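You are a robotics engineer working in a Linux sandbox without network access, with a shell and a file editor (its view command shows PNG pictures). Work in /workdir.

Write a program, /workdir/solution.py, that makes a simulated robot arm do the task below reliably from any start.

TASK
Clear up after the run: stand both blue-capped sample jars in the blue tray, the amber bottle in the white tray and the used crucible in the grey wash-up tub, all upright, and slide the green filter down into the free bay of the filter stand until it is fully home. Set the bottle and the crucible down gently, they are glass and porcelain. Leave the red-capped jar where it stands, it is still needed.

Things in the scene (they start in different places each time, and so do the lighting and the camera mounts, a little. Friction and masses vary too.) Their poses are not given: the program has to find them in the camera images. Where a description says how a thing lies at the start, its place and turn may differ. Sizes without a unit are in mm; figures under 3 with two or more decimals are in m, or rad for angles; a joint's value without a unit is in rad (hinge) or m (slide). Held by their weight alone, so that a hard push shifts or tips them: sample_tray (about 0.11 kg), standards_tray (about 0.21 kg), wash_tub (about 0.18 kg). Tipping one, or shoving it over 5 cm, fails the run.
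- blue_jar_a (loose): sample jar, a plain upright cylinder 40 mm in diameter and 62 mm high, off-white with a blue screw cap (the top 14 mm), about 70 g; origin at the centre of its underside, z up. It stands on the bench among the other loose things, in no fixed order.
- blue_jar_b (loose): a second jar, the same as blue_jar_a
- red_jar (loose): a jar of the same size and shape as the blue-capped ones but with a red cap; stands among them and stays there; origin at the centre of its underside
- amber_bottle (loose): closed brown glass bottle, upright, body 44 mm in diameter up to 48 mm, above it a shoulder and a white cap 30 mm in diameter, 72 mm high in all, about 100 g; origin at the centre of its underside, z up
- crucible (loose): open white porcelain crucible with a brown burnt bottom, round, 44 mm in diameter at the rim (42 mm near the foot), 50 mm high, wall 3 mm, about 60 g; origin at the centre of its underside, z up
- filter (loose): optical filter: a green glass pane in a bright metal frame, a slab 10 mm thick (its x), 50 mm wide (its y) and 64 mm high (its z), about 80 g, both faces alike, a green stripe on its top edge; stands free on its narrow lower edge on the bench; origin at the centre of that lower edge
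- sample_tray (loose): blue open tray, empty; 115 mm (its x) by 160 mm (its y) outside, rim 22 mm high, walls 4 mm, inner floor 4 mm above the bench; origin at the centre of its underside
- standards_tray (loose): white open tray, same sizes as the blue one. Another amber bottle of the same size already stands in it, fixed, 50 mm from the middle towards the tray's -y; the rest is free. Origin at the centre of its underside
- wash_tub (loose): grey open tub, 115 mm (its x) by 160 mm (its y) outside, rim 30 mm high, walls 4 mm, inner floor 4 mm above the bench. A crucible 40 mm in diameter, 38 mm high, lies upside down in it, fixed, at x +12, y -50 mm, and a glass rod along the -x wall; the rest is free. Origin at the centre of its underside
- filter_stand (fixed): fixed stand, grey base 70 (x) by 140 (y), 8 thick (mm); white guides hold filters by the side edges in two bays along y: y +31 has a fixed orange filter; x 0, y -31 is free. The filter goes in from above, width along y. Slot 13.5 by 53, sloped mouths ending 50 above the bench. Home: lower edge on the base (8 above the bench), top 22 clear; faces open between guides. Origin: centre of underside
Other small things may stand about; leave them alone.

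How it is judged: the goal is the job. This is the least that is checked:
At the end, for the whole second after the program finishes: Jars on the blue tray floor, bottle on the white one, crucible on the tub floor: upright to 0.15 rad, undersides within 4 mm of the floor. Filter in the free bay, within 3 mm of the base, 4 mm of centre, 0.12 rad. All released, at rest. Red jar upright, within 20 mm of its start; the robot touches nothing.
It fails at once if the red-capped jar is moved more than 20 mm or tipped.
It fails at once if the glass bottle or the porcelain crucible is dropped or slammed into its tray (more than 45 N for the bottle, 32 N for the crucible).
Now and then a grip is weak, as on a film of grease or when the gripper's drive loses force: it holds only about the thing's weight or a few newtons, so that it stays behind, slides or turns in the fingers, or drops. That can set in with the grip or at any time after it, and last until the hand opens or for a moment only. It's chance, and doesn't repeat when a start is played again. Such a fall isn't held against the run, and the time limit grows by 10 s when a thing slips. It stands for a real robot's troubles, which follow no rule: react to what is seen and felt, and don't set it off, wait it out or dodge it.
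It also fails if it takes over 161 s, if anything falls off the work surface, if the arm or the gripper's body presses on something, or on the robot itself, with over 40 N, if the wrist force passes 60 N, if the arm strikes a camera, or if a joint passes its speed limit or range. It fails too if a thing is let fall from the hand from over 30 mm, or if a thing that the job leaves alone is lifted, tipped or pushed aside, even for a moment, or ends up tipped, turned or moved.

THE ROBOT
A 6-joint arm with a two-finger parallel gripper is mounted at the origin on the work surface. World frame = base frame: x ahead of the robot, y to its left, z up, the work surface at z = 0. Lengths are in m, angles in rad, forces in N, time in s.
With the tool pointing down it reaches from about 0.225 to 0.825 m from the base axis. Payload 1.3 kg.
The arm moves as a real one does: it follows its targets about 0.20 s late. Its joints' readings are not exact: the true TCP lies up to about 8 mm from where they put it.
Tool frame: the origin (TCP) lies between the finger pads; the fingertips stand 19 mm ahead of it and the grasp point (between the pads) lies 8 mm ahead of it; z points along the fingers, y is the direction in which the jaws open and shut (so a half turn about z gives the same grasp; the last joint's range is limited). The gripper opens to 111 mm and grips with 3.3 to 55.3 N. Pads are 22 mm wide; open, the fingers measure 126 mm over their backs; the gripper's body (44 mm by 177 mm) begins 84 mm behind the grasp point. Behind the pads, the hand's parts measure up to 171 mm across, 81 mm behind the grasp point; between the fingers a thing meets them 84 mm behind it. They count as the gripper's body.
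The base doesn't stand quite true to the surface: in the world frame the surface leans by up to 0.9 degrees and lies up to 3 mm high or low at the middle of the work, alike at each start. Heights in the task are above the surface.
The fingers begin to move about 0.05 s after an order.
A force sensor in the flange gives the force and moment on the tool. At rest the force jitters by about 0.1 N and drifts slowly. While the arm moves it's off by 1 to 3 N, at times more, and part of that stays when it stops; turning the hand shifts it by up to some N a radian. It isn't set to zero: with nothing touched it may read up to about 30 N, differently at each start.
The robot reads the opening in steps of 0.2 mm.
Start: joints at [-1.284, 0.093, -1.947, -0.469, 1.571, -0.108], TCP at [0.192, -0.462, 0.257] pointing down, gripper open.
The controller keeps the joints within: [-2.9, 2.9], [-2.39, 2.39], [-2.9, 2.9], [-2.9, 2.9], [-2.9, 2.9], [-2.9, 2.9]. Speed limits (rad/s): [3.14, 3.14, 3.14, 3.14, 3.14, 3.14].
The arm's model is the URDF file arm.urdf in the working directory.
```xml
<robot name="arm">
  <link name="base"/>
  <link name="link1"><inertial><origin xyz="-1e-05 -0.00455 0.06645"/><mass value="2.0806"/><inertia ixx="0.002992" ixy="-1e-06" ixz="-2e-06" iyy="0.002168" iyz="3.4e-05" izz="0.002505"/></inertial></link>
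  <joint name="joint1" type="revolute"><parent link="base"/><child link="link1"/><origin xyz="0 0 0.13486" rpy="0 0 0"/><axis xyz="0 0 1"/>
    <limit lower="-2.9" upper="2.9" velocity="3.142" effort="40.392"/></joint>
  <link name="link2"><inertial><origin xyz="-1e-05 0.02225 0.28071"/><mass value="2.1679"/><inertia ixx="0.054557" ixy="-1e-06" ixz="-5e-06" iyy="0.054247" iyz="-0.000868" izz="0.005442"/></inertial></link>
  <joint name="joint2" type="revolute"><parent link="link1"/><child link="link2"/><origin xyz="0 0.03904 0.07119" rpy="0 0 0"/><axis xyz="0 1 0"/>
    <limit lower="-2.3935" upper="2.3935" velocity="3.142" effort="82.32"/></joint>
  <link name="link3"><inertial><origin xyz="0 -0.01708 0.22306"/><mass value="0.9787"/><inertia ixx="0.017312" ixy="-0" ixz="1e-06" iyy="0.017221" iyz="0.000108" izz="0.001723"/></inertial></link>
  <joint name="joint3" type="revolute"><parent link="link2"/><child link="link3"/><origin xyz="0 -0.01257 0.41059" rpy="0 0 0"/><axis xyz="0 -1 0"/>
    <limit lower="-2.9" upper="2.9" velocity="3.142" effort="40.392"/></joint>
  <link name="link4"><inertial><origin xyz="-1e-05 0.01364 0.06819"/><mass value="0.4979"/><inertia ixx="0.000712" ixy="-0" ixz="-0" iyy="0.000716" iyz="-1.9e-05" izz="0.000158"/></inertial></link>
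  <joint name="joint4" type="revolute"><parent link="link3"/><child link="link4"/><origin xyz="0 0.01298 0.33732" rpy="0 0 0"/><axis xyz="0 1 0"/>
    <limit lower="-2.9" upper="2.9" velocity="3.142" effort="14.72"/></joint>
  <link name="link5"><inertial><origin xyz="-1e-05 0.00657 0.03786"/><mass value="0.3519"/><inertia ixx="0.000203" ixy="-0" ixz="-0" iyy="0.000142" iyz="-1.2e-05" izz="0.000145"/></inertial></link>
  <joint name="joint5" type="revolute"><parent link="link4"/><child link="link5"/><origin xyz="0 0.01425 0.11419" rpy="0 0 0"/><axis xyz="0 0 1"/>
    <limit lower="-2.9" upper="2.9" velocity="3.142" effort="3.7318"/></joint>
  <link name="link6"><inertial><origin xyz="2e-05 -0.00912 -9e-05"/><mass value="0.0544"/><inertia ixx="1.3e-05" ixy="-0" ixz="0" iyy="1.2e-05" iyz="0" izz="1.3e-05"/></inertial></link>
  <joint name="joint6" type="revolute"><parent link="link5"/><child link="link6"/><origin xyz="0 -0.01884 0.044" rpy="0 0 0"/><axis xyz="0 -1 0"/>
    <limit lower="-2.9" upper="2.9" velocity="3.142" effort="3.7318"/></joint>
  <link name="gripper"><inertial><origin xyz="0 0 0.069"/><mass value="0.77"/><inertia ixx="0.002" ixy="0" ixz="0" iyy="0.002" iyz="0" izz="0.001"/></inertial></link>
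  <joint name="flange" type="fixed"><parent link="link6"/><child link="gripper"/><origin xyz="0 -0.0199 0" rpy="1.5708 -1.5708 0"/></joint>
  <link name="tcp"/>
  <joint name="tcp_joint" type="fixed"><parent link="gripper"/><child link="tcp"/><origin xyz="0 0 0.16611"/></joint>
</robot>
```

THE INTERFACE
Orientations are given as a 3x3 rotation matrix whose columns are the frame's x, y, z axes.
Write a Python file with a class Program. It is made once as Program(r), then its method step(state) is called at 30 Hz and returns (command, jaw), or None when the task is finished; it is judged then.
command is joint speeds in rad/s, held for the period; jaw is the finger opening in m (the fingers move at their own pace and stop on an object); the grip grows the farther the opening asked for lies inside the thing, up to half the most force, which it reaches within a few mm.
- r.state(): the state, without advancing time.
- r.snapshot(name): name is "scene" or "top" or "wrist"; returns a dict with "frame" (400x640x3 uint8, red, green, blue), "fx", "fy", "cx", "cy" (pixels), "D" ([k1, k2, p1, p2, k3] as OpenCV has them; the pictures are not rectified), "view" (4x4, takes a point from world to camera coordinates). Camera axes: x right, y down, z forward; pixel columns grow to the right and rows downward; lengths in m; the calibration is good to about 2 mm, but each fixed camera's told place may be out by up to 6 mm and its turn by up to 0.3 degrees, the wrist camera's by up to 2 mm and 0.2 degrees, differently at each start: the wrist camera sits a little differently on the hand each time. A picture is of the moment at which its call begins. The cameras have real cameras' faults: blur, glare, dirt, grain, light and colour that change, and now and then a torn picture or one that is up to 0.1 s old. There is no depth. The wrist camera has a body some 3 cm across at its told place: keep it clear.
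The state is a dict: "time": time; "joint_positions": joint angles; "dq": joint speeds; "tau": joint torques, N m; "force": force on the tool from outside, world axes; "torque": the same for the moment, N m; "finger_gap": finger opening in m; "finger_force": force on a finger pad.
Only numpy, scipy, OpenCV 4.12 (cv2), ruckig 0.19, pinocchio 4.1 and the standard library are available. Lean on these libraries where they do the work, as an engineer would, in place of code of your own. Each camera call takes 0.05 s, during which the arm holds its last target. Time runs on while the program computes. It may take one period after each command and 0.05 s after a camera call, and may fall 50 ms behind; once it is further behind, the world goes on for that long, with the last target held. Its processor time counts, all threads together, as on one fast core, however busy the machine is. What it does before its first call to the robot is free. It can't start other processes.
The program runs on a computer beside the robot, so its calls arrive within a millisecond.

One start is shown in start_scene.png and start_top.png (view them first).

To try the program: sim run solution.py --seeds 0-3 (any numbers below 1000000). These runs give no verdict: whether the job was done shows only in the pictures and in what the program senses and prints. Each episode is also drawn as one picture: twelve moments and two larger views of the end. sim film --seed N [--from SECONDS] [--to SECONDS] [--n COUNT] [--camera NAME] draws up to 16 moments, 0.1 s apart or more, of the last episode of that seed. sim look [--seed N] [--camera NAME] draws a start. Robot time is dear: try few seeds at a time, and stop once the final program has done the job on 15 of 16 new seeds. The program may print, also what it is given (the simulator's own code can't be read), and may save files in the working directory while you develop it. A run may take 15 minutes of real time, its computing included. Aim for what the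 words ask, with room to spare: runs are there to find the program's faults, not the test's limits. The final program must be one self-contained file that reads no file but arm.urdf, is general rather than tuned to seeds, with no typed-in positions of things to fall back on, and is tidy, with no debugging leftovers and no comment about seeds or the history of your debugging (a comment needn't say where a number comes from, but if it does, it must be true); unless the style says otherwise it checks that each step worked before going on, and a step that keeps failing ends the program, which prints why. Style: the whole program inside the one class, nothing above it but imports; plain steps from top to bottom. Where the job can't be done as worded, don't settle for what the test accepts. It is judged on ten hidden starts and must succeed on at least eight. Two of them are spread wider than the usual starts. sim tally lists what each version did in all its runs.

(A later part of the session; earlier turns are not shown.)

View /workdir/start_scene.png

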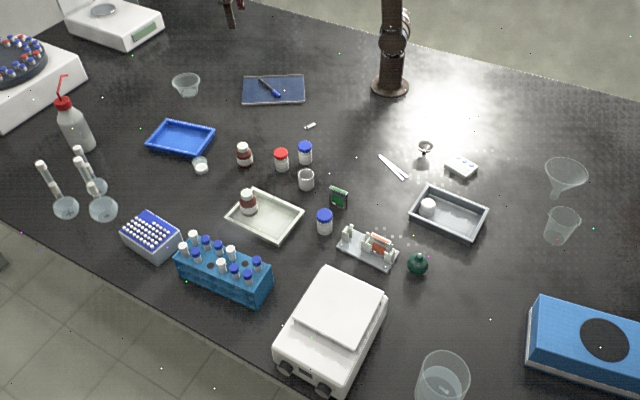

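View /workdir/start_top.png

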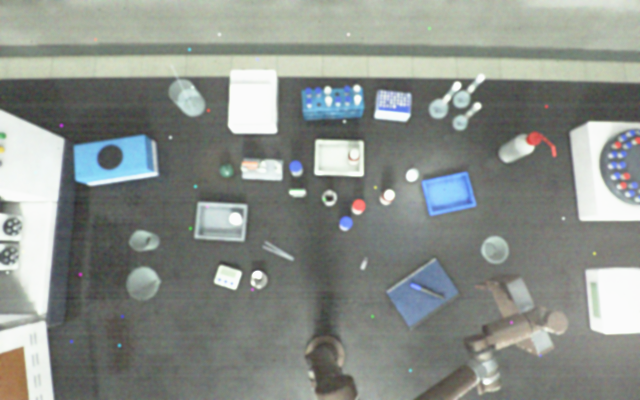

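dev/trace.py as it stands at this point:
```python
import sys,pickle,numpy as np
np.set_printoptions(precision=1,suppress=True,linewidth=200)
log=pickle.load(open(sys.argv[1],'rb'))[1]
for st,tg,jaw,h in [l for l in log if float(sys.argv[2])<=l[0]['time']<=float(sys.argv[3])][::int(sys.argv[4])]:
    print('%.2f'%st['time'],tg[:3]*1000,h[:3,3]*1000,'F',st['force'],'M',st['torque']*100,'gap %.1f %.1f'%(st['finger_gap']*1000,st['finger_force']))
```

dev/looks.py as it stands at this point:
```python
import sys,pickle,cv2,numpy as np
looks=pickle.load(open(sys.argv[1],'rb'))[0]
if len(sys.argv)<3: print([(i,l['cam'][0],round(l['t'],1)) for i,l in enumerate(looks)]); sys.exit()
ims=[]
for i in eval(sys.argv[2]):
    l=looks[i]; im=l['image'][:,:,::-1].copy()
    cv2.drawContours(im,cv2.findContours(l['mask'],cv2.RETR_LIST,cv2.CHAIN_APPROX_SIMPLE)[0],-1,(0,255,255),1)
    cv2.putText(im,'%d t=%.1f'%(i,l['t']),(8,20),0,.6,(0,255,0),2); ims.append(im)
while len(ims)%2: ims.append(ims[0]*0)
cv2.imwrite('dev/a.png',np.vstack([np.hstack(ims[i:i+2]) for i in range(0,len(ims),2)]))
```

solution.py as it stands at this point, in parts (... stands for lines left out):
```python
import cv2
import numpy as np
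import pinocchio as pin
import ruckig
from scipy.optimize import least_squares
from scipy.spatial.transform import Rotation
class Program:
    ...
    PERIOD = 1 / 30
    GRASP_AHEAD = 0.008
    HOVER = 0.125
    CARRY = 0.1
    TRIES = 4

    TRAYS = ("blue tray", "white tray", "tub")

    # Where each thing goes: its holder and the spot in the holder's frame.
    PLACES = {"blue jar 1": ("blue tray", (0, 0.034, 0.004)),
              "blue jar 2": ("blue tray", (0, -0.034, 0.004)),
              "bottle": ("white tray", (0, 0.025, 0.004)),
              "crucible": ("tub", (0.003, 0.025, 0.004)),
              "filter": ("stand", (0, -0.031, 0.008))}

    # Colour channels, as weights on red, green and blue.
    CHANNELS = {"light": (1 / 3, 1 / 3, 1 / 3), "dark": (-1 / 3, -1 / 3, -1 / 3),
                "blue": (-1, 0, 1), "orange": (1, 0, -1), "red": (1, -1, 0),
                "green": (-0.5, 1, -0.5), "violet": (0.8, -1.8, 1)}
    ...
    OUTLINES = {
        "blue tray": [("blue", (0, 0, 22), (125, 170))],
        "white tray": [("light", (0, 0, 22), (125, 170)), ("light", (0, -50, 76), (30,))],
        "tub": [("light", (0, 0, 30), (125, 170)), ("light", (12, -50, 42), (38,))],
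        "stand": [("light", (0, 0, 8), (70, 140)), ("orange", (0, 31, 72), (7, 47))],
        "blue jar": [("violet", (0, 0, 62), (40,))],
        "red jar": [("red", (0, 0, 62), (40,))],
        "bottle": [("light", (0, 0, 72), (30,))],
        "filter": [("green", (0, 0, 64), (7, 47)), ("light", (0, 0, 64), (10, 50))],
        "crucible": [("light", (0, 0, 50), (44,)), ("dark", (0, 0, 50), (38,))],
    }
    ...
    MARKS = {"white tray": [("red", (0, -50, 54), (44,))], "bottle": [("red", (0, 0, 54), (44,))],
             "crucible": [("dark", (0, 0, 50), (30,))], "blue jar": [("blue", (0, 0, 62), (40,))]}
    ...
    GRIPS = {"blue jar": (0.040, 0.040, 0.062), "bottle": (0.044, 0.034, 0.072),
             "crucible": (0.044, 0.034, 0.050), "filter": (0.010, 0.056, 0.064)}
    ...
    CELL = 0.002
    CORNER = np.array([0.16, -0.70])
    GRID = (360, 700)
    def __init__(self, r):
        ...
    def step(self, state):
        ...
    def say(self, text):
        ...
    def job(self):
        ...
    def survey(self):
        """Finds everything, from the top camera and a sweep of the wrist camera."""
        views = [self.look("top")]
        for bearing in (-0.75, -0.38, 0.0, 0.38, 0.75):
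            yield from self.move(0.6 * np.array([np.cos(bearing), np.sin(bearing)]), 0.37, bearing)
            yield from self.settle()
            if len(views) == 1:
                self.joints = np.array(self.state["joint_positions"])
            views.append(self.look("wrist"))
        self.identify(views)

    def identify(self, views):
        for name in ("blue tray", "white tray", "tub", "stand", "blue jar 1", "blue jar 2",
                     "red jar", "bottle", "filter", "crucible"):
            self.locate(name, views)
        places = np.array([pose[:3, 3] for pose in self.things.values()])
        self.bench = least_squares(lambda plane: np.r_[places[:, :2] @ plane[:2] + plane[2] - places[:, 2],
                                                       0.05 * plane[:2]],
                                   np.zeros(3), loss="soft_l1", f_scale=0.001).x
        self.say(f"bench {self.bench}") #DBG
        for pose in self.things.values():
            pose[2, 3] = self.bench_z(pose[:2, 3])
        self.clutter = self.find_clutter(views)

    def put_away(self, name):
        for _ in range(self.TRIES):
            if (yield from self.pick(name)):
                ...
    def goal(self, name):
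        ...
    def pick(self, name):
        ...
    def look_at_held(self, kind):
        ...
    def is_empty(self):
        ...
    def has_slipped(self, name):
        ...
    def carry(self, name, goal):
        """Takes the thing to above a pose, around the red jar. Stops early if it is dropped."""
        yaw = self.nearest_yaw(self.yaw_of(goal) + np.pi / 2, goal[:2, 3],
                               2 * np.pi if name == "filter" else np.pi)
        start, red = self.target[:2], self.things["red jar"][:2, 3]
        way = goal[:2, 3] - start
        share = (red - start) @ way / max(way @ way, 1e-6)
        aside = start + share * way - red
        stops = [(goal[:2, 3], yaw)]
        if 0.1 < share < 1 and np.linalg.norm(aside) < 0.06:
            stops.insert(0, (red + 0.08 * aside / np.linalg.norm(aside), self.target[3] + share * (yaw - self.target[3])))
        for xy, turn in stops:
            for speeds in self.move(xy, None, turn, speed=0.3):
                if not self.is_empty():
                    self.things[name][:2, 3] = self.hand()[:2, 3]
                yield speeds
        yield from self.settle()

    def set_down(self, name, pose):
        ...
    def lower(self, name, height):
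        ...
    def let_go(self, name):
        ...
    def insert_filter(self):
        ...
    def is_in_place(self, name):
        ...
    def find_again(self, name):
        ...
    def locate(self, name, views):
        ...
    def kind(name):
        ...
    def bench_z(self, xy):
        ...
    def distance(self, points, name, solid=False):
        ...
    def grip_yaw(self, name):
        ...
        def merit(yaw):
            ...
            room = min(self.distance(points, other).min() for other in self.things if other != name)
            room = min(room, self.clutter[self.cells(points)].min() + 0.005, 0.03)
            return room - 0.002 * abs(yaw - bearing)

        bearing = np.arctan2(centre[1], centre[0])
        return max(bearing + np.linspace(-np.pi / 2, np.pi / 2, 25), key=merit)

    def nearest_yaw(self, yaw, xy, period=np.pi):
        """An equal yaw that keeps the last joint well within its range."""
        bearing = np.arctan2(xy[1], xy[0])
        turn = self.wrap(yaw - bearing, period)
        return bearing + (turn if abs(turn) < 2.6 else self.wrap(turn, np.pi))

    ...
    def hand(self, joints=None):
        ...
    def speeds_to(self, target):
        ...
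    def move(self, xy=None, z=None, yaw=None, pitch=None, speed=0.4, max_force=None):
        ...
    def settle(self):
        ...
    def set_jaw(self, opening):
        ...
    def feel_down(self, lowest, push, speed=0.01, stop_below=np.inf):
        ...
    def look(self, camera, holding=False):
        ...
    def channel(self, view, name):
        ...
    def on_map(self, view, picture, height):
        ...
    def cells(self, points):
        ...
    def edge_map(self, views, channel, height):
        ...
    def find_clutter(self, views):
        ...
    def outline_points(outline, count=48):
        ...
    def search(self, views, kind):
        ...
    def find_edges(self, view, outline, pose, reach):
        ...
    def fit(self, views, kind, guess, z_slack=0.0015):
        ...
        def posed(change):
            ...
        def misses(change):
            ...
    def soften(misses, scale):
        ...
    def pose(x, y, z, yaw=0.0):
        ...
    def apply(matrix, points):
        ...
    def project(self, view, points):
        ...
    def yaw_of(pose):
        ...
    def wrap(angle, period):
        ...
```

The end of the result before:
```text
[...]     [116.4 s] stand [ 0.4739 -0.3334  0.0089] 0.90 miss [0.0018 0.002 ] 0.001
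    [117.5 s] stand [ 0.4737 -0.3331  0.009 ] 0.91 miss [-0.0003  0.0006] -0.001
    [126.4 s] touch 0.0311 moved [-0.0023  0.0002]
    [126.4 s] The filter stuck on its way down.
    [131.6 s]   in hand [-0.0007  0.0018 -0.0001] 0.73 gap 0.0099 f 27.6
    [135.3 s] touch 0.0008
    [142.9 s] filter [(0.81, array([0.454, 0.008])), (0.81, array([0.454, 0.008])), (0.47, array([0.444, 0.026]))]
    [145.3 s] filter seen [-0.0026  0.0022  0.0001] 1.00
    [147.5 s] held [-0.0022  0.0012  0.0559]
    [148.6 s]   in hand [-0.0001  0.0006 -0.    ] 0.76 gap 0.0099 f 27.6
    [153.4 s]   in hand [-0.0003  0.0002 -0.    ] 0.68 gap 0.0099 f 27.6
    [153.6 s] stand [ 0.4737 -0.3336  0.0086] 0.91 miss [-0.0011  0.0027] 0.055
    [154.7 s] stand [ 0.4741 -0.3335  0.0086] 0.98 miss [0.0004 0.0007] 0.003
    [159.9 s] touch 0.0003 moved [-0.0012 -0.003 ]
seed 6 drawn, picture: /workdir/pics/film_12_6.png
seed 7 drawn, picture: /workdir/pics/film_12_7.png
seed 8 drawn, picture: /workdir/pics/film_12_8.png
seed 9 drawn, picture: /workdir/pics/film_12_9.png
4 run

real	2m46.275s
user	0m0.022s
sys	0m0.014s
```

```bash
cd /workdir; cat > dev/lib.py <<'E'
import sys,pickle,numpy as np,cv2
sys.path.insert(0,'/workdir')
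from solution import Program
np.set_printoptions(precision=2,suppress=True,linewidth=200)
def load(fn):
    looks,log,things,bench=pickle.load(open(fn,'rb'))[:4]
    for l in looks: l['image']=l['image'].astype('f4')
    p=Program(None); p.bench=bench; p.things=things; p.state={'time':0}
    return p,looks,log
E
cat > dev/t4.py <<'E'
from lib import *
for fn in ['b_f819','b_90e1','b_ebf6','r000']:
    p,L,log=load('dev/data/%s.pkl'%fn)
    S=p.things['stand']; Si=np.linalg.inv(S)
    p.OUTLINES=dict(p.OUTLINES,base=p.OUTLINES['stand'][:1],orange=p.OUTLINES['stand'][1:],green=[("green",(0,-31,72),(7,47))],gframe=[("light",(0,-31,72),(10,50))])
    print(fn,'bench',p.bench*1000,S[:3,3]*1000)
    for i,l in enumerate(L):
        if np.linalg.norm(l['hand'][:2,3]-S[:2,3])<0.06:
            out=[]
            for k in ('base','orange','green'):
                T,a=p.fit([l],k,S,0.02 if k=='base' else 0.0005); out.append('%s %s %.2f'%(k,(Si@T)[:3,3]*1000,a))
            print(i,(Si@l['hand'])[:3,3]*1000,*out)
E
python dev/t4.py; python dev/trace.py dev/data/b_f819.pkl 84.3 88.3 3; python dev/trace.py dev/data/b_ebf6.pkl 16.2 18.5 2
```

```text
b_f819 bench [15.25 -6.43 -9.19] [ 468.11 -416.6     2.54]
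1 [-24.87   9.63 372.35] base [-0.95 -2.77  4.05] 0.94 orange [-1.34 -1.69  0.  ] 0.58 green [0. 0. 0.] 0.00
29 [ -2.21 -34.96 153.91] base [-0.58 -2.11  5.  ] 0.88 orange [-0.21 -0.2  -0.01] 1.00 green [0. 0. 0.] 0.00
30 [ -2.3  -35.05 153.8 ] base [-0.49 -2.12  4.24] 0.89 orange [-0.   -0.31 -0.  ] 1.00 green [0. 0. 0.] 0.00
31 [ -1.89 -31.58 115.25] base [-0.38 -1.55  4.5 ] 0.91 orange [ 0.19  0.26 -0.  ] 1.00 green [0. 0. 0.] 0.00
32 [ -2.57 -34.67 122.18] base [-0.4  -1.92  4.78] 0.83 orange [-0.33  0.12 -0.  ] 1.00 green [ 0.81 -3.6   0.01] 1.00
b_90e1 bench [ 9.75 -9.03 -6.18] [402.89 343.31  -4.06]
29 [  1.6  -33.87 160.81] base [0.26 0.06 2.05] 0.83 orange [ 0.17  1.07 -0.  ] 1.00 green [-0.  0.  0.] 0.00
30 [  1.49 -33.67 160.81] base [0.31 0.02 2.17] 0.88 orange [-0.3  -0.06 -0.  ] 0.94 green [-0.  0.  0.] 0.00
31 [ -0.01 -29.73 115.6 ] base [0.   0.08 1.72] 0.93 orange [-0.67 -0.05 -0.01] 1.00 green [-0.  0.  0.] 0.00
32 [ -1.29 -34.34 128.85] base [ 0.22 -0.12  2.  ] 0.83 orange [-0.43 -0.02 -0.  ] 1.00 green [ 1.07 -1.25 -0.  ] 1.00
b_ebf6 bench [ 16.23 -10.77 -10.39] [558.32 349.15  -4.96]
35 [  2.42 -34.39 157.71] base [ 0.63 -0.66  4.33] 0.83 orange [ 0.08 -0.15 -0.  ] 1.00 green [0. 0. 0.] 0.00
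36 [  2.27 -33.77 157.71] base [ 0.54 -0.2   4.42] 0.93 orange [-0.17  0.42 -0.01] 1.00 green [0. 0. 0.] 0.00
37 [ -0.04 -30.16 116.17] base [ 0.21 -0.41  4.14] 0.93 orange [-0.45 -0.   -0.01] 1.00 green [0. 0. 0.] 0.00
38 [ -1.2  -33.12 129.67] base [ 0.43 -0.44  4.91] 0.85 orange [ 0.05 -0.05 -0.  ] 1.00 green [ 1.23 -0.83 -0.  ] 1.00
r000 bench [  8.37 -11.48  -8.7 ] [484.08 341.67  -8.22]
9 [  2.21 -33.43 138.82] base [-0.03 -0.25  4.55] 0.89 orange [-0.39  0.1  -0.  ] 1.00 green [-0.  0.  0.] 0.00
10 [  2.12 -33.45 138.7 ] base [-0.01 -0.26  4.6 ] 0.86 orange [-0.28 -0.01  0.  ] 1.00 green [-0.  0.  0.] 0.00
11 [ -0.97 -30.68 137.68] base [-0.04 -0.09  4.84] 0.98 orange [-0.2  -0.03  0.  ] 1.00 green [-0.  0.  0.] 0.00
12 [ -0.98 -30.69 137.67] base [-0.02 -0.1   4.85] 0.98 orange [-0.16 -0.13  0.  ] 1.00 green [-0.  0.  0.] 0.00
13 [ -0.32 -31.16 132.84] base [ 0.13 -0.04  4.53] 0.91 orange [-0.12  0.07  0.  ] 1.00 green [ 0.55 -2.77  0.01] 1.00
84.31 [ 471.6 -445.8  114.8] [ 470.8 -446.8  116.7] F [-5.1  0.2 -0.5] M [ 0.1 14.2 -6.7] gap 9.9 27.6
84.41 [ 471.6 -445.8  113.4] [ 470.8 -446.7  116.6] F [-5.2 -0.1 -0.5] M [ 0.1 15.  -9.6] gap 9.9 27.6
84.51 [ 471.6 -445.8  112. ] [ 471.  -447.1  116.9] F [-5.5 -0.1 -0.3] M [ -1.2  14.6 -10.8] gap 9.9 27.6
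84.61 [ 471.6 -445.8  110.6] [ 471.2 -447.3  115.9] F [-5.2  0.   0.4] M [-1.6 12.6 -9.2] gap 9.9 27.6
84.71 [ 471.6 -445.8  109.2] [ 471.  -447.   113.5] F [-6.3  1.1 -0.4] M [ 2.1 15.5 -7.9] gap 9.9 27.6
84.81 [ 471.6 -445.8  107.8] [ 471.  -447.   111.6] F [-5.4  0.   0.1] M [-1.4 13.8 -8.5] gap 9.9 27.6
84.91 [ 471.6 -445.8  106.4] [ 471.  -447.   109.8] F [-6.2  0.9  0.1] M [ 1.3 15.4 -9. ] gap 9.9 27.6
85.01 [ 471.6 -445.8  105. ] [ 471.  -447.   108.2] F [-5.2  0.8 -0. ] M [ 0.7 13.5 -8.4] gap 9.9 27.6
85.11 [ 471.6 -445.8  103.6] [ 471.  -447.   106.7] F [-6.   0.2 -0.6] M [  1.2  17.7 -11. ] gap 9.9 27.6
85.21 [ 471.6 -445.8  102.2] [ 471.  -447.   105.2] F [-6.   0.8 -0.1] M [-0.  13.8 -7.2] gap 9.9 27.6
85.31 [ 471.6 -445.8  100.8] [ 471.  -447.   103.8] F [-6.   0.4 -0.5] M [ -1.2  16.8 -10.4] gap 9.9 27.6
85.41 [ 471.6 -445.8   99.4] [ 471.  -447.   102.4] F [-5.1  0.2 -0.1] M [ 1.  13.7 -7.9] gap 9.9 27.6
85.51 [ 471.6 -445.8   98. ] [ 471. -447.  101.] F [-5.3  0.4  0.5] M [ 1.3 12.5 -8.6] gap 9.9 27.6
85.61 [ 471.6 -445.8   96.6] [ 471.  -447.3   99.9] F [-5.3 -0.3  0.5] M [-5.9 11.5 -8.2] gap 9.9 27.6
85.71 [ 471.6 -445.8   95.3] [ 471.2 -447.8   99.1] F [-5.8 -1.1  1.5] M [-17.4  11.1 -11. ] gap 9.9 27.6
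85.81 [ 471.6 -445.8   94.2] [ 471.2 -448.2   98. ] F [-5.9 -1.4  1.4] M [-39.4   3.5 -10.2] gap 9.9 27.6
85.91 [ 471.6 -445.8   92.8] [ 470.6 -448.3   96.2] F [-5.4 -1.6  0.4] M [-47.    7.2  -8. ] gap 9.9 27.6
86.01 [ 471.6 -445.8   91.5] [ 470.7 -448.3   95.1] F [-5.4 -2.2  1.4] M [-57.3   4.4 -10.7] gap 9.9 27.6
86.11 [ 471.6 -445.9   90.1] [ 470.7 -448.3   93.7] F [-6.1 -2.1  0.9] M [-63.1   3.5  -7.4] gap 9.9 27.6
86.21 [ 471.6 -446.    88.7] [ 470.6 -448.3   92.4] F [-5.2 -2.3  0.6] M [-72.9   3.5  -7.9] gap 9.9 27.6
86.31 [ 471.6 -446.2   87.4] [ 470.6 -448.4   91. ] F [-5.2 -2.9  0.5] M [-81.3   5.   -7. ] gap 9.9 27.6
86.41 [ 471.6 -446.4   86.2] [ 470.7 -448.4   89.6] F [-5.6 -3.8  2.1] M [-88.6   1.9 -12.2] gap 9.9 27.6
86.51 [ 471.6 -446.7   85.1] [ 470.7 -448.4   88.2] F [-5.7 -2.9  2. ] M [-92.5  -1.4  -9.2] gap 9.9 27.6
86.61 [ 471.6 -447.    83.7] [ 470.8 -448.4   86.8] F [-5.5 -3.3  1.1] M [-95.7   0.4  -9.5] gap 9.9 27.6
86.71 [ 471.6 -447.2   82.5] [ 470.9 -448.5   85.6] F [-5.1 -3.7  1.3] M [-96.6  -0.6  -7.8] gap 9.9 27.6
86.81 [ 471.6 -447.6   81.3] [ 471.  -448.5   84.2] F [-4.7 -3.6  1.4] M [-96.5  -0.   -7.6] gap 9.9 27.6
86.91 [ 471.6 -447.9   80. ] [ 471.1 -448.5   82.9] F [-5.8 -4.1  0.5] M [-96.9   4.1  -8.8] gap 9.9 27.6
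87.01 [ 471.6 -448.2   78.6] [ 471.2 -448.5   81.5] F [-5.4 -3.   0.5] M [-95.6   2.7  -6.8] gap 9.9 27.6
87.11 [ 471.6 -448.5   77.2] [ 471.4 -448.6   80.1] F [-5.1 -3.6  1.4] M [-96.3  -2.5  -9.3] gap 9.9 27.6
87.21 [ 471.6 -448.7   75.9] [ 471.5 -448.6   78.6] F [-5.2 -3.2  0.6] M [-90.7   2.4  -7.6] gap 9.9 27.6
87.31 [ 471.6 -449.    74.5] [ 471.6 -448.6   77.2] F [-5.  -3.1  0.1] M [-86.1   2.8  -6.2] gap 9.9 27.6
87.41 [ 471.6 -449.3   73.1] [ 471.8 -448.7   75.8] F [-4.9 -3.4  0. ] M [-83.9   3.5  -6.8] gap 9.9 27.6
87.51 [ 471.6 -449.6   71.7] [ 471.9 -448.7   74.4] F [-4.9 -3.4  0.8] M [-79.8   2.8  -8.6] gap 9.9 27.6
87.61 [ 471.6 -449.8   70.4] [ 472.1 -448.7   73. ] F [-5.1 -2.6  0.9] M [-72.3   2.2  -5. ] gap 9.9 27.6
87.71 [ 471.6 -449.9   69.4] [ 472.  -448.9   71.4] F [-5.9 -2.1  1.8] M [-59.2   2.2  -8.2] gap 9.9 27.6
87.81 [ 471.6 -450.    68.4] [ 471.7 -449.    69.8] F [-5.5 -1.6  1.3] M [-47.5   5.3  -8.7] gap 9.9 27.6
87.91 [ 471.6 -450.    67.5] [ 471.6 -449.1   68.6] F [-5.8 -1.1  0.5] M [-35.4   9.3  -9.6] gap 9.9 27.6
88.01 [ 471.5 -450.    66.5] [ 472.  -449.2   68.3] F [-6.8  1.4  2. ] M [ 6.2 27.  -7.7] gap 9.9 27.6
88.11 [ 471.5 -450.    65.5] [ 472.6 -449.7   68.3] F [-6.   0.9  3.3] M [13.7 27.2 -8.7] gap 9.9 27.6
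88.21 [ 471.5 -449.9   64.5] [ 473.  -450.2   68.2] F [-5.4  1.4  5. ] M [20.1 29.3 -8.4] gap 9.9 27.6
16.23 [ 367.9 -208.3   37.9] [ 367.7 -210.1   38.3] F [ 2.3 -1.2  4.4] M [ 6.7  2.4 -3.5] gap 62.1 0.0
16.29 [ 367.9 -208.3   37.9] [ 367.7 -210.    38.1] F [ 2.3 -1.1  4.1] M [ 9.4  1.8 -3. ] gap 62.1 0.0
16.36 [ 367.9 -208.3   37.9] [ 367.7 -209.9   38. ] F [ 2.2 -0.8  4.2] M [ 7.5  3.1 -1.9] gap 62.1 0.0
16.43 [ 367.9 -208.3   37.9] [ 367.8 -209.7   38. ] F [ 1.9 -0.8  3.9] M [ 6.7  3.5 -3.5] gap 58.6 0.0
16.49 [ 367.9 -208.3   37.9] [ 367.9 -209.5   37.9] F [ 2.2 -0.2  4.2] M [ 9.   3.  -4.1] gap 49.7 0.0
16.56 [ 367.9 -208.3   37.9] [ 368.1 -209.2   37.9] F [ 2.9 -0.2  4.4] M [ 6.8  1.6 -3.4] gap 39.8 8.5
16.62 [ 367.9 -208.3   37.9] [ 368.1 -209.2   37.9] F [ 2.7 -0.3  4.3] M [ 9.1  5.4 -5.7] gap 39.3 27.6
16.69 [ 367.9 -208.3   37.9] [ 368.  -209.3   37.9] F [ 2.9 -0.2  4.5] M [ 8.8  4.5 -6. ] gap 39.3 27.6
16.91 [ 367.9 -208.3   38.7] [ 368.  -209.3   37.9] F [ 2.2 -0.7  4.2] M [ 7.8  1.4 -3.8] gap 39.8 1.8
16.98 [ 367.9 -208.3   41.5] [ 368.  -209.3   37.9] F [ 2.5 -0.6  4. ] M [ 5.2  1.  -4.1] gap 39.8 1.7
17.04 [ 367.9 -208.3   45.7] [ 368.  -209.3   37.9] F [ 2.5 -0.4  4.1] M [ 5.7  2.3 -2.4] gap 39.8 1.7
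17.11 [ 367.9 -208.3   49.7] [ 367.5 -209.    37.5] F [ 3.7 -0.4  4.6] M [ 1.2 -1.5 -3.7] gap 39.8 1.7
17.18 [ 367.9 -208.3   52.3] [ 366.1 -207.9   38.2] F [2.8 0.1 3.7] M [ 7.4  3.9 -2.4] gap 39.8 1.7
17.24 [ 367.9 -208.3   52.9] [ 365.6 -207.7   41.4] F [ 2.8 -0.9  4.5] M [ 4.1  3.2 -3.7] gap 39.8 1.7
17.31 [ 367.9 -208.3   52.9] [ 365.  -207.2   44.4] F [ 2.3 -0.8  3.5] M [ 5.8  4.7 -4.4] gap 39.8 1.7
17.38 [ 367.9 -208.3   52.9] [ 365.6 -207.5   47.3] F [ 2.3 -0.3  3.3] M [ 6.5  2.6 -2.5] gap 39.8 1.7
17.44 [ 367.9 -208.3   52.9] [ 366.3 -208.    49.5] F [ 2.4 -0.4  3.6] M [ 7.2  2.5 -4. ] gap 39.8 1.7
17.51 [ 367.9 -208.3   52.9] [ 366.7 -208.3   50.7] F [ 2.3 -0.4  3.8] M [ 8.5  2.9 -4. ] gap 39.8 1.7
17.57 [ 367.9 -208.3   52.9] [ 367.1 -208.5   51.5] F [ 2.1 -0.2  3.5] M [ 8.2  2.6 -2.8] gap 39.8 1.7
17.64 [ 367.9 -208.3   52.9] [ 367.4 -208.6   51.9] F [ 2.  -0.5  3.3] M [ 8.6  1.8 -2.3] gap 39.8 1.7
17.71 [ 367.9 -208.3   52.9] [ 367.8 -208.9   52.6] F [2.1 0.3 3.2] M [ 7.4  3.4 -2.9] gap 39.8 1.7
17.93 [ 367.9 -208.3   52.9] [ 367.9 -209.    52.6] F [ 2.5 -1.   3.3] M [ 8.3  3.3 -3.9] gap 39.8 1.7
17.99 [ 367.9 -208.3   52.7] [ 367.9 -209.    52.7] F [ 2.5 -0.7  3.3] M [ 9.8  2.5 -4.4] gap 39.8 1.7
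18.06 [ 367.9 -208.3   52.2] [ 368.  -209.    52.7] F [ 2.5 -0.2  3.1] M [ 9.7  2.1 -2.8] gap 39.8 1.7
18.12 [ 367.9 -208.3   51.7] [ 368.  -209.    52.7] F [ 2.5 -0.6  3. ] M [ 9.5  3.3 -2.9] gap 39.8 1.7
18.19 [ 367.9 -208.3   51.3] [ 368.  -209.    52.7] F [ 2.4 -0.2  2.8] M [ 8.4  4.3 -4.7] gap 39.8 1.7
18.26 [ 367.9 -208.3   50.8] [ 368.  -209.    52.7] F [ 2.8 -0.4  3. ] M [ 8.2  2.3 -4.5] gap 39.8 1.7
18.32 [ 367.9 -208.3   50.3] [ 368.1 -209.1   52.8] F [ 2.9 -0.4  2.6] M [ 8.9  3.  -3. ] gap 39.8 1.7
18.39 [ 367.9 -208.3   49.9] [ 368.7 -209.4   53.4] F [ 2.6 -0.5  3.1] M [ 7.7  1.9 -5.1] gap 39.8 1.7
18.46 [ 367.9 -208.3   49.4] [ 369.1 -209.7   53.6] F [ 2.5 -0.5  3.6] M [10.   6.4 -5.3] gap 39.8 1.7
```

```bash
cd /workdir; cat > dev/t5.py <<'E'
from lib import *
from scipy.optimize import least_squares
def fit2(p,v,outl,guess):
    # z free, separate x/y size changes reported with z fixed
    def run(free):
        c=np.zeros(6)
        def posed(c):
            T=guess@p.pose(0,0,0,c[3]/30); T[:3,3]+=c[:3]/1000; return T
        for reach in(.006,.003,.002):
            E=p.find_edges(v,outl,posed(c),reach)[0]
            f=lambda c:1000*np.sum((p.apply(posed(c),E[:,:3]+E[:,3:6]*(c[4]*abs(E[:,3:4])+c[5]*abs(E[:,4:5]) if free else c[4])/1000)-E[:,6:9])*E[:,9:],1)
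            c=least_squares(lambda c:np.r_[p.soften(f(c),.5),c*np.array([.01,.01,100 if free else .01,.01,.01,.01])],c).x
        return c
    return run(0)[[2,4]],run(1)[4:]
for fn in ['b_f819','b_90e1','b_ebf6','b_fd30','r000']:
    p,L,log=load('dev/data/%s.pkl'%fn)
    print(fn)
    S=p.things['stand'].copy(); S[2,3]=p.bench_z(S[:2,3])
    for i,l in enumerate(L[6:],6):
        h=l['hand']
        if abs(l['gap']-0.06)<.002:
            G=p.pose(h[0,3],h[1,3],p.bench_z(h[:2,3]),p.yaw_of(h)+np.pi/2); G,a=p.fit([l],'filter',G)
            print(i,'filter',a,[fit2(p,l,o,G) for o in p.OUTLINES['filter']])
        elif abs(l['gap']-0.074)<.002:
            for k in('bottle','crucible'):
                G,a=p.fit([l],k,p.pose(h[0,3],h[1,3],p.bench_z(h[:2,3])))
                if a>.8: print(i,k,p.fit([l],k,G,0.05)[0][2,3]*1000-G[2,3]*1000)
        elif np.linalg.norm(h[:2,3]-S[:2,3])<0.06 and l['gap']>.05 or (i==31 and fn=='b_fd30'):
            print(i,'stand',[fit2(p,l,o,S) for o in p.OUTLINES['stand']])
    print('survey',[fit2(p,l,p.OUTLINES['stand'][0],S)[0] for l in L[1:6] if len(p.find_edges(l,p.OUTLINES['stand'][0],S,.005)[0])>40])
E
python dev/t5.py
```

```text
b_f819
16 bottle 1.0948275908111258
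21 crucible 6.9351359542490965
26 filter 0.9509803921568627 [(array([-3.34,  0.26]), array([ 0.2 , -0.11])), (array([ 8.26, -0.06]), array([0.14, 0.95]))]
32 stand [(array([ 7.35, -0.09]), array([ 0.9 , -0.24])), (array([1.14, 0.09]), array([0.09, 0.22]))]
survey [array([ 7.8 , -0.14]), array([0., 0.])]
b_90e1
16 bottle 0.40977118424931047
21 crucible 2.4463912736538216
26 filter 1.0 [(array([-4.13,  0.21]), array([ 0.16, -0.23])), (array([5.6 , 0.11]), array([0.25, 0.78]))]
32 stand [(array([ 3.57, -0.05]), array([0.4 , 0.81])), (array([1.29, 0.07]), array([0.18, 0.15]))]
survey [array([ 5.21, -1.  ]), array([ 9.68, -0.84])]
b_ebf6
22 bottle 1.3233383937242438
27 crucible 6.248747243917359
32 filter 1.0 [(array([-2.94,  0.39]), array([0.27, 0.06])), (array([5.52, 0.08]), array([0.21, 0.73]))]
38 stand [(array([ 5.8, -0.1]), array([0.65, 1.06])), (array([-0.16,  0.14]), array([0.13, 0.12]))]
survey [array([-0.31,  0.33]), array([2.75, 0.19]), array([7.26, 0.02])]
b_fd30
16 bottle 1.3353247514261293
21 crucible 7.5659076105436505
26 filter 0.9901960784313726 [(array([-3.67,  0.28]), array([ 0.22, -0.13])), (array([4.97, 0.16]), array([0.28, 0.73]))]
31 stand [(array([ 8.32, -0.28]), array([0.86, 0.  ])), (array([1.75, 0.31]), array([0.33, 0.52]))]
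45 filter 0.9901960784313726 [(array([-3.5 ,  0.26]), array([ 0.2 , -0.09])), (array([5.63, 0.12]), array([0.25, 0.78]))]
survey [array([0.88, 2.15]), array([16.49, -1.33])]
r000
6 filter 1.0 [(array([-0.11,  0.01]), array([ 0.01, -0.01])), (array([2.19, 0.59]), array([0.65, 0.85]))]
24 bottle -0.3608948593666206
29 crucible 7.21669656645377
survey [array([ 8.42, -0.36]), array([ 7.39, -0.26]), array([4.87, 0.23])]
```

```bash
cd /workdir; cat > dev/weak.py <<'E'
import sys,pickle,numpy as np
for fn in sys.argv[1:]:
    log=pickle.load(open(fn,'rb'))[1]
    t0=None;prev=None;out=[]
    for st,tg,jaw,h in log:
        f=st['finger_force']
        if jaw==0 and st['finger_gap']>.004 and (t0 is not None or f>1):
            if t0 is None: t0=st['time'];z0=h[2,3];prev=27.6;out=[]
            elif abs(f-prev)>2.5: out.append('%.2fs z%+.0f f=%.1f'%(st['time']-t0,(h[2,3]-z0)*1000,f)); prev=f
        elif t0 is not None:
            if out and not(len(out)==1 and out[0].startswith('0.0')): print(fn,'grip at %.1f for %.1f'%(t0,st['time']-t0),out[:8])
            t0=None
E
python dev/weak.py dev/data/b_*.pkl dev/data/r000.pkl; python dev/looks.py dev/data/b_ebf6.pkl [6,7,8,13]
```

View /workdir/dev/a.png

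```text
dev/data/b_90e1.pkl grip at 61.7 for 9.7 ['0.75s z+8 f=11.6', '0.78s z+9 f=6.8', '9.58s z+4 f=27.6']
dev/data/b_ebf6.pkl grip at 16.6 for 4.7 ['0.32s z-0 f=1.9']
dev/data/b_ebf6.pkl grip at 31.2 for 9.4 ['0.32s z+0 f=23.5']
dev/data/b_f819.pkl grip at 15.8 for 10.1 ['0.32s z+0 f=10.2']
dev/data/r000.pkl grip at 75.6 for 8.4 ['1.08s z+19 f=20.6', '1.15s z+19 f=17.8', '8.28s z+4 f=27.6']
```

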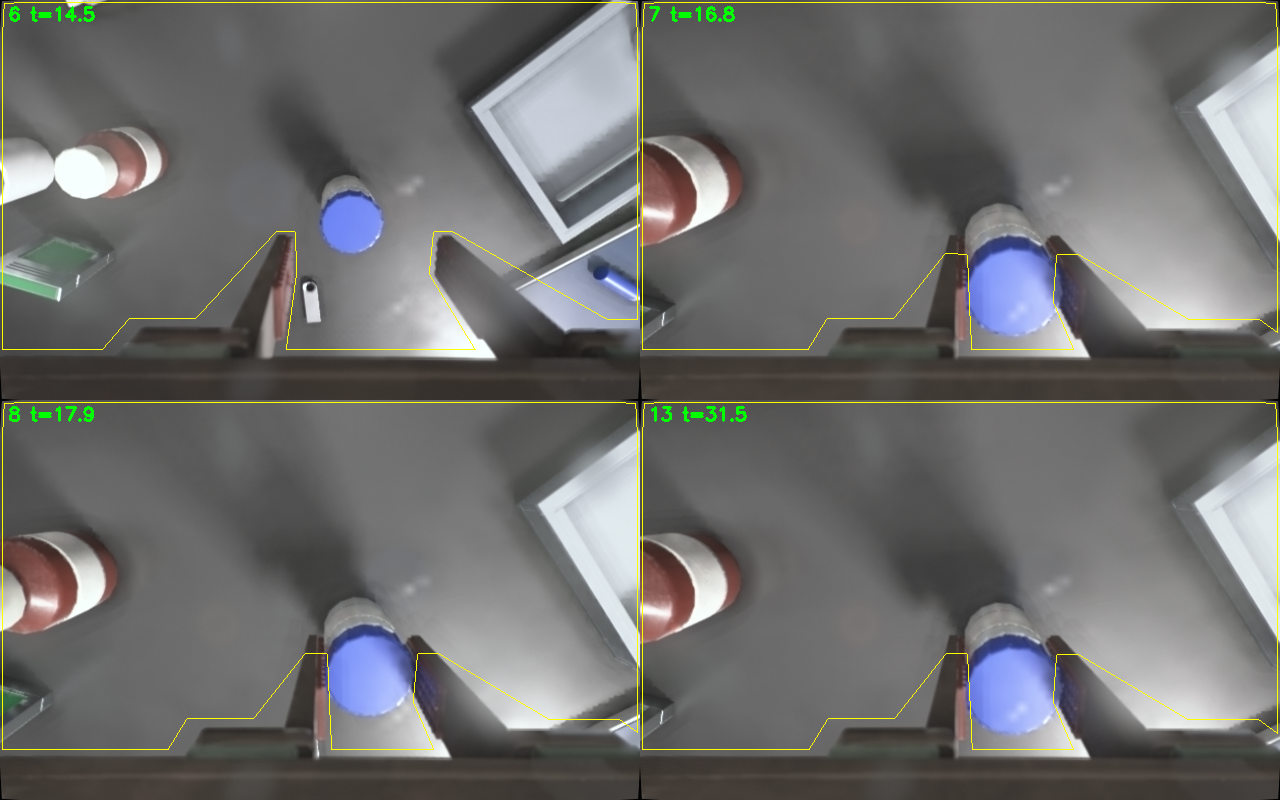

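```bash
cd /workdir; cat > dev/ed.py <<'E'
s=open('/workdir/solution.py').read()
def rep(a,b,n=1):
    global s
    assert s.count(a)==n,(s.count(a),a)
    s=s.replace(a,b)
def between(a,b,new):
    global s
    i=s.index(a); j=s.index(b,i); s=s[:i]+new+s[j:]
def save(): open('/workdir/solution.py','w').write(s)
E
cd dev; python - <<'E'
from ed import *
rep('(7, 47)','(7.3, 46)',2)
rep('''        self.identify(views)
''','''        self.identify(views)
        yield from self.measure_height()

    def measure_height(self):
        """Heights seen from afar err alike; the stand's size in a close picture puts them right."""
        bay = self.goal("filter")
        yield from self.move(bay[:2, 3], 0.16, self.placing_yaw("filter", bay))
        yield from self.settle()
        pose, agreement = self.fit([self.look("wrist")], "stand", self.things["stand"], z_slack=0.02)
        rise = pose[2, 3] - self.things["stand"][2, 3]
        self.say(f"rise {rise:.4f} {agreement:.2f}") #DBG
        if agreement < 0.5 or abs(rise) > 0.015:
            raise RuntimeError("the stand does not look as it should from close by")
        self.bench[2] += rise
        for thing in self.things.values():
            thing[2, 3] += rise
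        self.things["stand"] = pose
''')
between('        yaw = self.nearest_yaw(self.yaw_of(goal)','        start, red','        yaw = self.placing_yaw(name, goal)\n')
rep('''    def nearest_yaw(''','''    def placing_yaw(self, name, goal):
        """Jaws across the holder; at the stand, with the camera above the orange filter if it can."""
        return self.nearest_yaw(self.yaw_of(goal) + np.pi / 2, goal[:2, 3], 2 * np.pi if name == "filter" else np.pi)

    def nearest_yaw(''')
save()
E
cd ..; cat > dev/drop_tail.py <<'E'
class Program(Program):
    def job(self):
        self.joints = np.array(self.state["joint_positions"])
        hand = self.hand()
        self.target = np.r_[hand[:3, 3], self.yaw_of(hand), 0.0]
        yield from self.survey()
        for name,xy in (("blue jar 1",(.37,.05)),("bottle",(.36,-.08)),("crucible",(.34,.14)),("filter",(.36,-.17))):
            if (yield from self.pick(name)):
                yield from self.move(xy,None,np.arctan2(xy[1],xy[0])+np.pi/2)
                yield from self.move(pitch=-0.9,z=self.bench_z(np.array(xy))+0.065)
                yield from self.settle()
                if name=='filter':
                    yield from self.move(pitch=0,z=self.bench_z(np.array(xy))+0.12)
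                    for v in self.move(self.target[:2]+[0.1,0]):
                        if self.target[0]>xy[0]+.03: self.jaw=.04
                        yield v
                yield from self.set_jaw(.08)
                yield from self.move(z=.2,pitch=0)
                yield from self.settle()
                self.look('wrist')
        for b in(-.3,0,.3):
            yield from self.move(.38*np.array([np.cos(b),np.sin(b)]),.26,b)
            yield from self.settle()
            self.look('wrist')
E
(cat solution.py; echo "TAG='d'"; cat dev/tail.py dev/drop_tail.py) > dev/run.py; sim run dev/run.py --seeds 6
```

```text
seed 6: ran (70.33 s, 3.07 s of it while the program computed)
  peaks (forces smoothed over 0.04 s; joint_speed as a share of its limit): {'wrist_N': 2.84, 'joint_speed': 0.65}
  printed:
    dev/data/d_e8a4.pkl
    [  8.7 s] blue tray [(0.85, array([ 0.586, -0.212])), (0.85, array([ 0.586, -0.212])), (0.55, array([ 0.586, -0.19 ]))]
    [  8.7 s] white tray [(0.54, array([0.68 , 0.212])), (0.37, array([0.564, 0.454])), (0.31, array([0.564, 0.454]))]
    [  8.7 s] tub [(0.71, array([0.562, 0.45 ])), (0.4, array([0.562, 0.45 ])), (0.29, array([0.564, 0.472]))]
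    [  8.7 s] stand [(0.73, array([ 0.466, -0.42 ])), (0.47, array([ 0.464, -0.396])), (0.39, array([ 0.46 , -0.376]))]
    [  8.7 s] blue jar 1 [(0.84, array([0.638, 0.072])), (0.83, array([ 0.458, -0.194])), (0.4, array([ 0.842, -0.28 ]))]
    [  8.7 s] blue jar 2 [(0.83, array([ 0.458, -0.194])), (0.4, array([ 0.842, -0.28 ])), (0.3, array([ 0.852, -0.206]))]
    [  8.7 s] red jar [(0.89, array([ 0.508, -0.042])), (0.3, array([ 0.876, -0.014])), (0.23, array([ 0.51 , -0.022]))]
    [  8.7 s] bottle [(0.54, array([0.54 , 0.144])), (0.3, array([ 0.848, -0.544])), (0.29, array([ 0.808, -0.28 ]))]
    [  8.7 s] filter [(0.6, array([ 0.594, -0.08 ])), (0.6, array([ 0.594, -0.08 ])), (0.31, array([ 0.578, -0.094]))]
    [  8.7 s] crucible [(0.45, array([ 0.42 , -0.092])), (0.12, array([0.248, 0.214])), (0.06, array([ 0.878, -0.21 ]))]
    [  8.7 s] bench [ 0.0152 -0.0066 -0.0092]
    [ 15.1 s] rise 0.0047 0.87
    [ 18.2 s] blue jar 1 seen [-0.0008  0.0013 -0.    ] 0.94
    [ 20.4 s] held [0.0023 0.0005 0.0392]
    [ 21.4 s]   in hand [ 0.0061 -0.0036  0.0009] 0.67 gap 0.0398 f 4.9
    [ 21.4 s] The blue jar 1 has moved in the fingers.
    [ 24.9 s] touch -0.0070
    [ 28.3 s] bottle seen [-0.0001  0.0007 -0.    ] 1.00
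    [ 30.6 s] held [-0.0016  0.0009  0.0346]
    [ 31.6 s]   in hand [-0.0003  0.0001  0.0004] 1.00 gap 0.0433 f 27.6
    [ 41.3 s] crucible seen [ 0.0011 -0.0001  0.0001] 0.97
    [ 43.8 s] held [-0.0013  0.0016  0.0338]
    [ 44.8 s]   in hand [ 0.0046 -0.0004  0.0005] 0.55 gap 0.0427 f 2.2
    [ 44.8 s] The crucible has moved in the fingers.
    [ 48.3 s] touch -0.0069
    [ 51.5 s] filter seen [-0.0001  0.0007  0.    ] 1.00
    [ 53.5 s] held [0.0001 0.0011 0.056 ]
    [ 54.5 s]   in hand [-0.0002 -0.     -0.    ] 1.00 gap 0.0099 f 27.6
    [ 69.0 s] Job done.
seed 6 drawn, picture: /workdir/pics/film_13_6.png
1 run
```

```bash
cd /workdir; python dev/looks.py dev/data/d_e8a4.pkl; python dev/looks.py dev/data/d_e8a4.pkl [13,-4,-3,-2,-1]; python dev/weak.py dev/data/d_e8a4.pkl
```

View /workdir/dev/a.png

```text
[(0, 't', 0.0), (1, 'w', 2.1), (2, 'w', 3.7), (3, 'w', 5.4), (4, 'w', 7.1), (5, 'w', 8.7), (6, 'w', 15.1), (7, 'w', 18.2), (8, 'w', 20.4), (9, 'w', 21.4), (10, 'w', 28.3), (11, 'w', 30.6), (12, 'w', 31.6), (13, 'w', 38.9), (14, 'w', 41.3), (15, 'w', 43.8), (16, 'w', 44.8), (17, 'w', 51.5), (18, 'w', 53.5), (19, 'w', 54.5), (20, 'w', 63.3), (21, 'w', 65.5), (22, 'w', 67.3), (23, 'w', 69.0)]
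dev/data/d_e8a4.pkl grip at 20.1 for 4.7 ['0.32s z+0 f=5.0']
dev/data/d_e8a4.pkl grip at 43.6 for 4.7 ['0.28s z-0 f=2.2']
```

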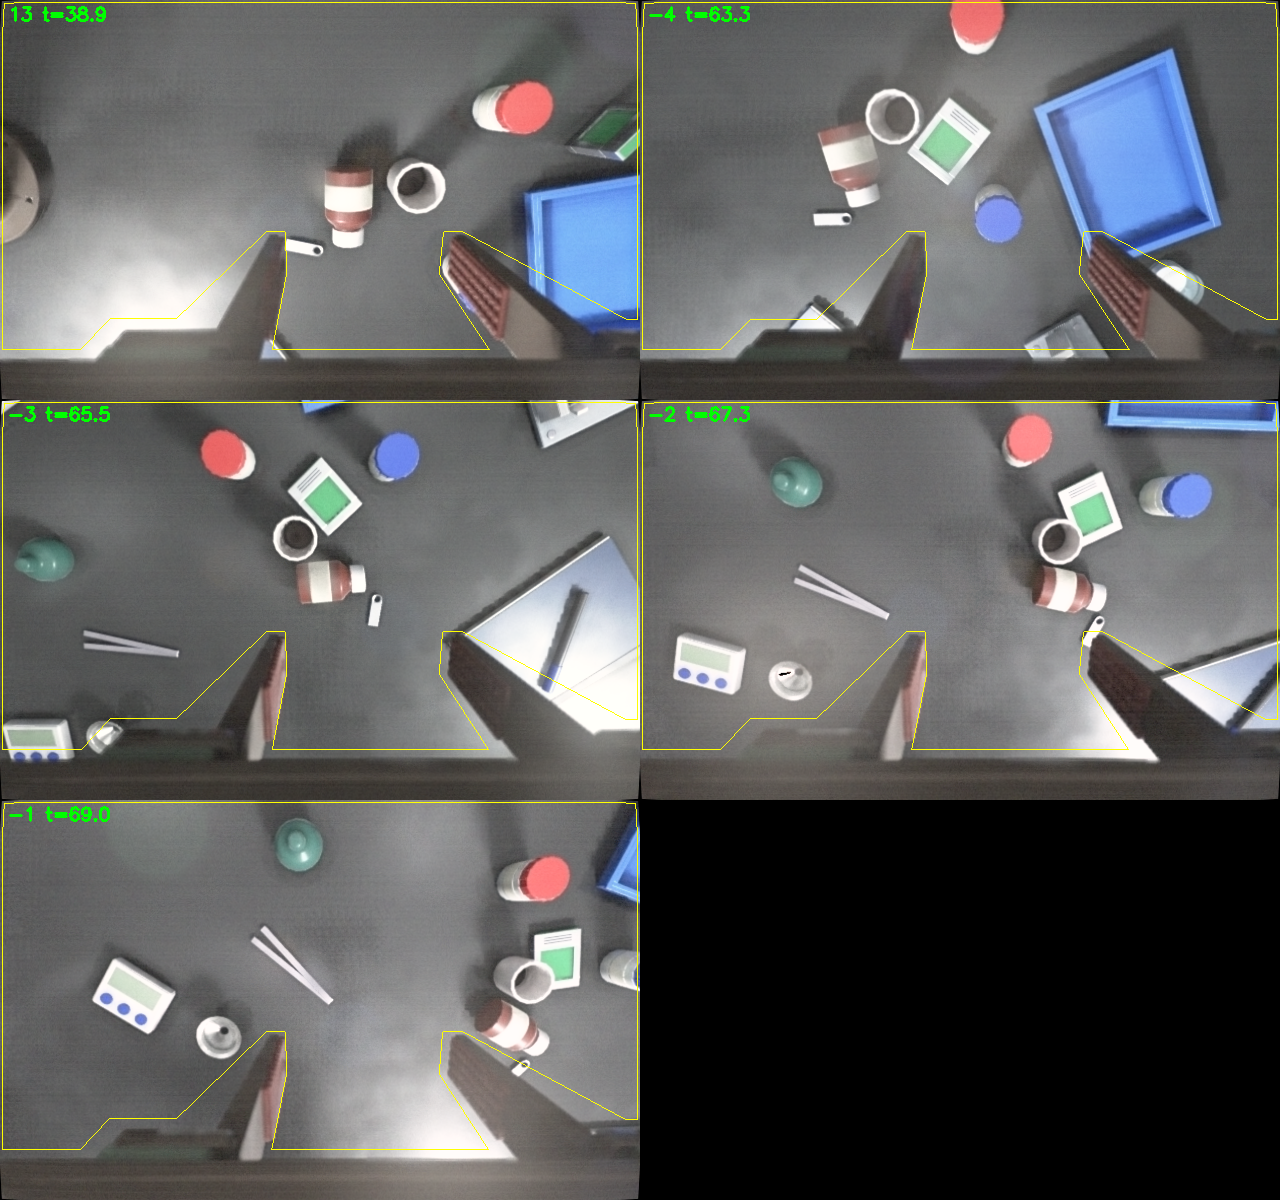

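```bash
cd /workdir; cat > dev/t6.py <<'E'
from lib import *
p,L,log=load('dev/data/d_e8a4.pkl')
ims=[]
for i,z,c in((13,.022,(.35,-.075)),(20,.01,(.47,-.13))):
    v=L[i]; G=np.array([[0,-.0002,c[0]+.06],[-.0002,0,c[1]+.06],[0,0,z+p.bench_z(np.array(c))],[0,0,1]])
    ims.append(cv2.warpPerspective(v['image'],v['projection']@G,(600,600),flags=cv2.INTER_CUBIC|cv2.WARP_INVERSE_MAP))
cv2.imwrite('dev/a.png',np.clip(np.hstack(ims)[:,:,::-1],0,255).astype('u1'))
E
python dev/t6.py
```

View /workdir/dev/a.png

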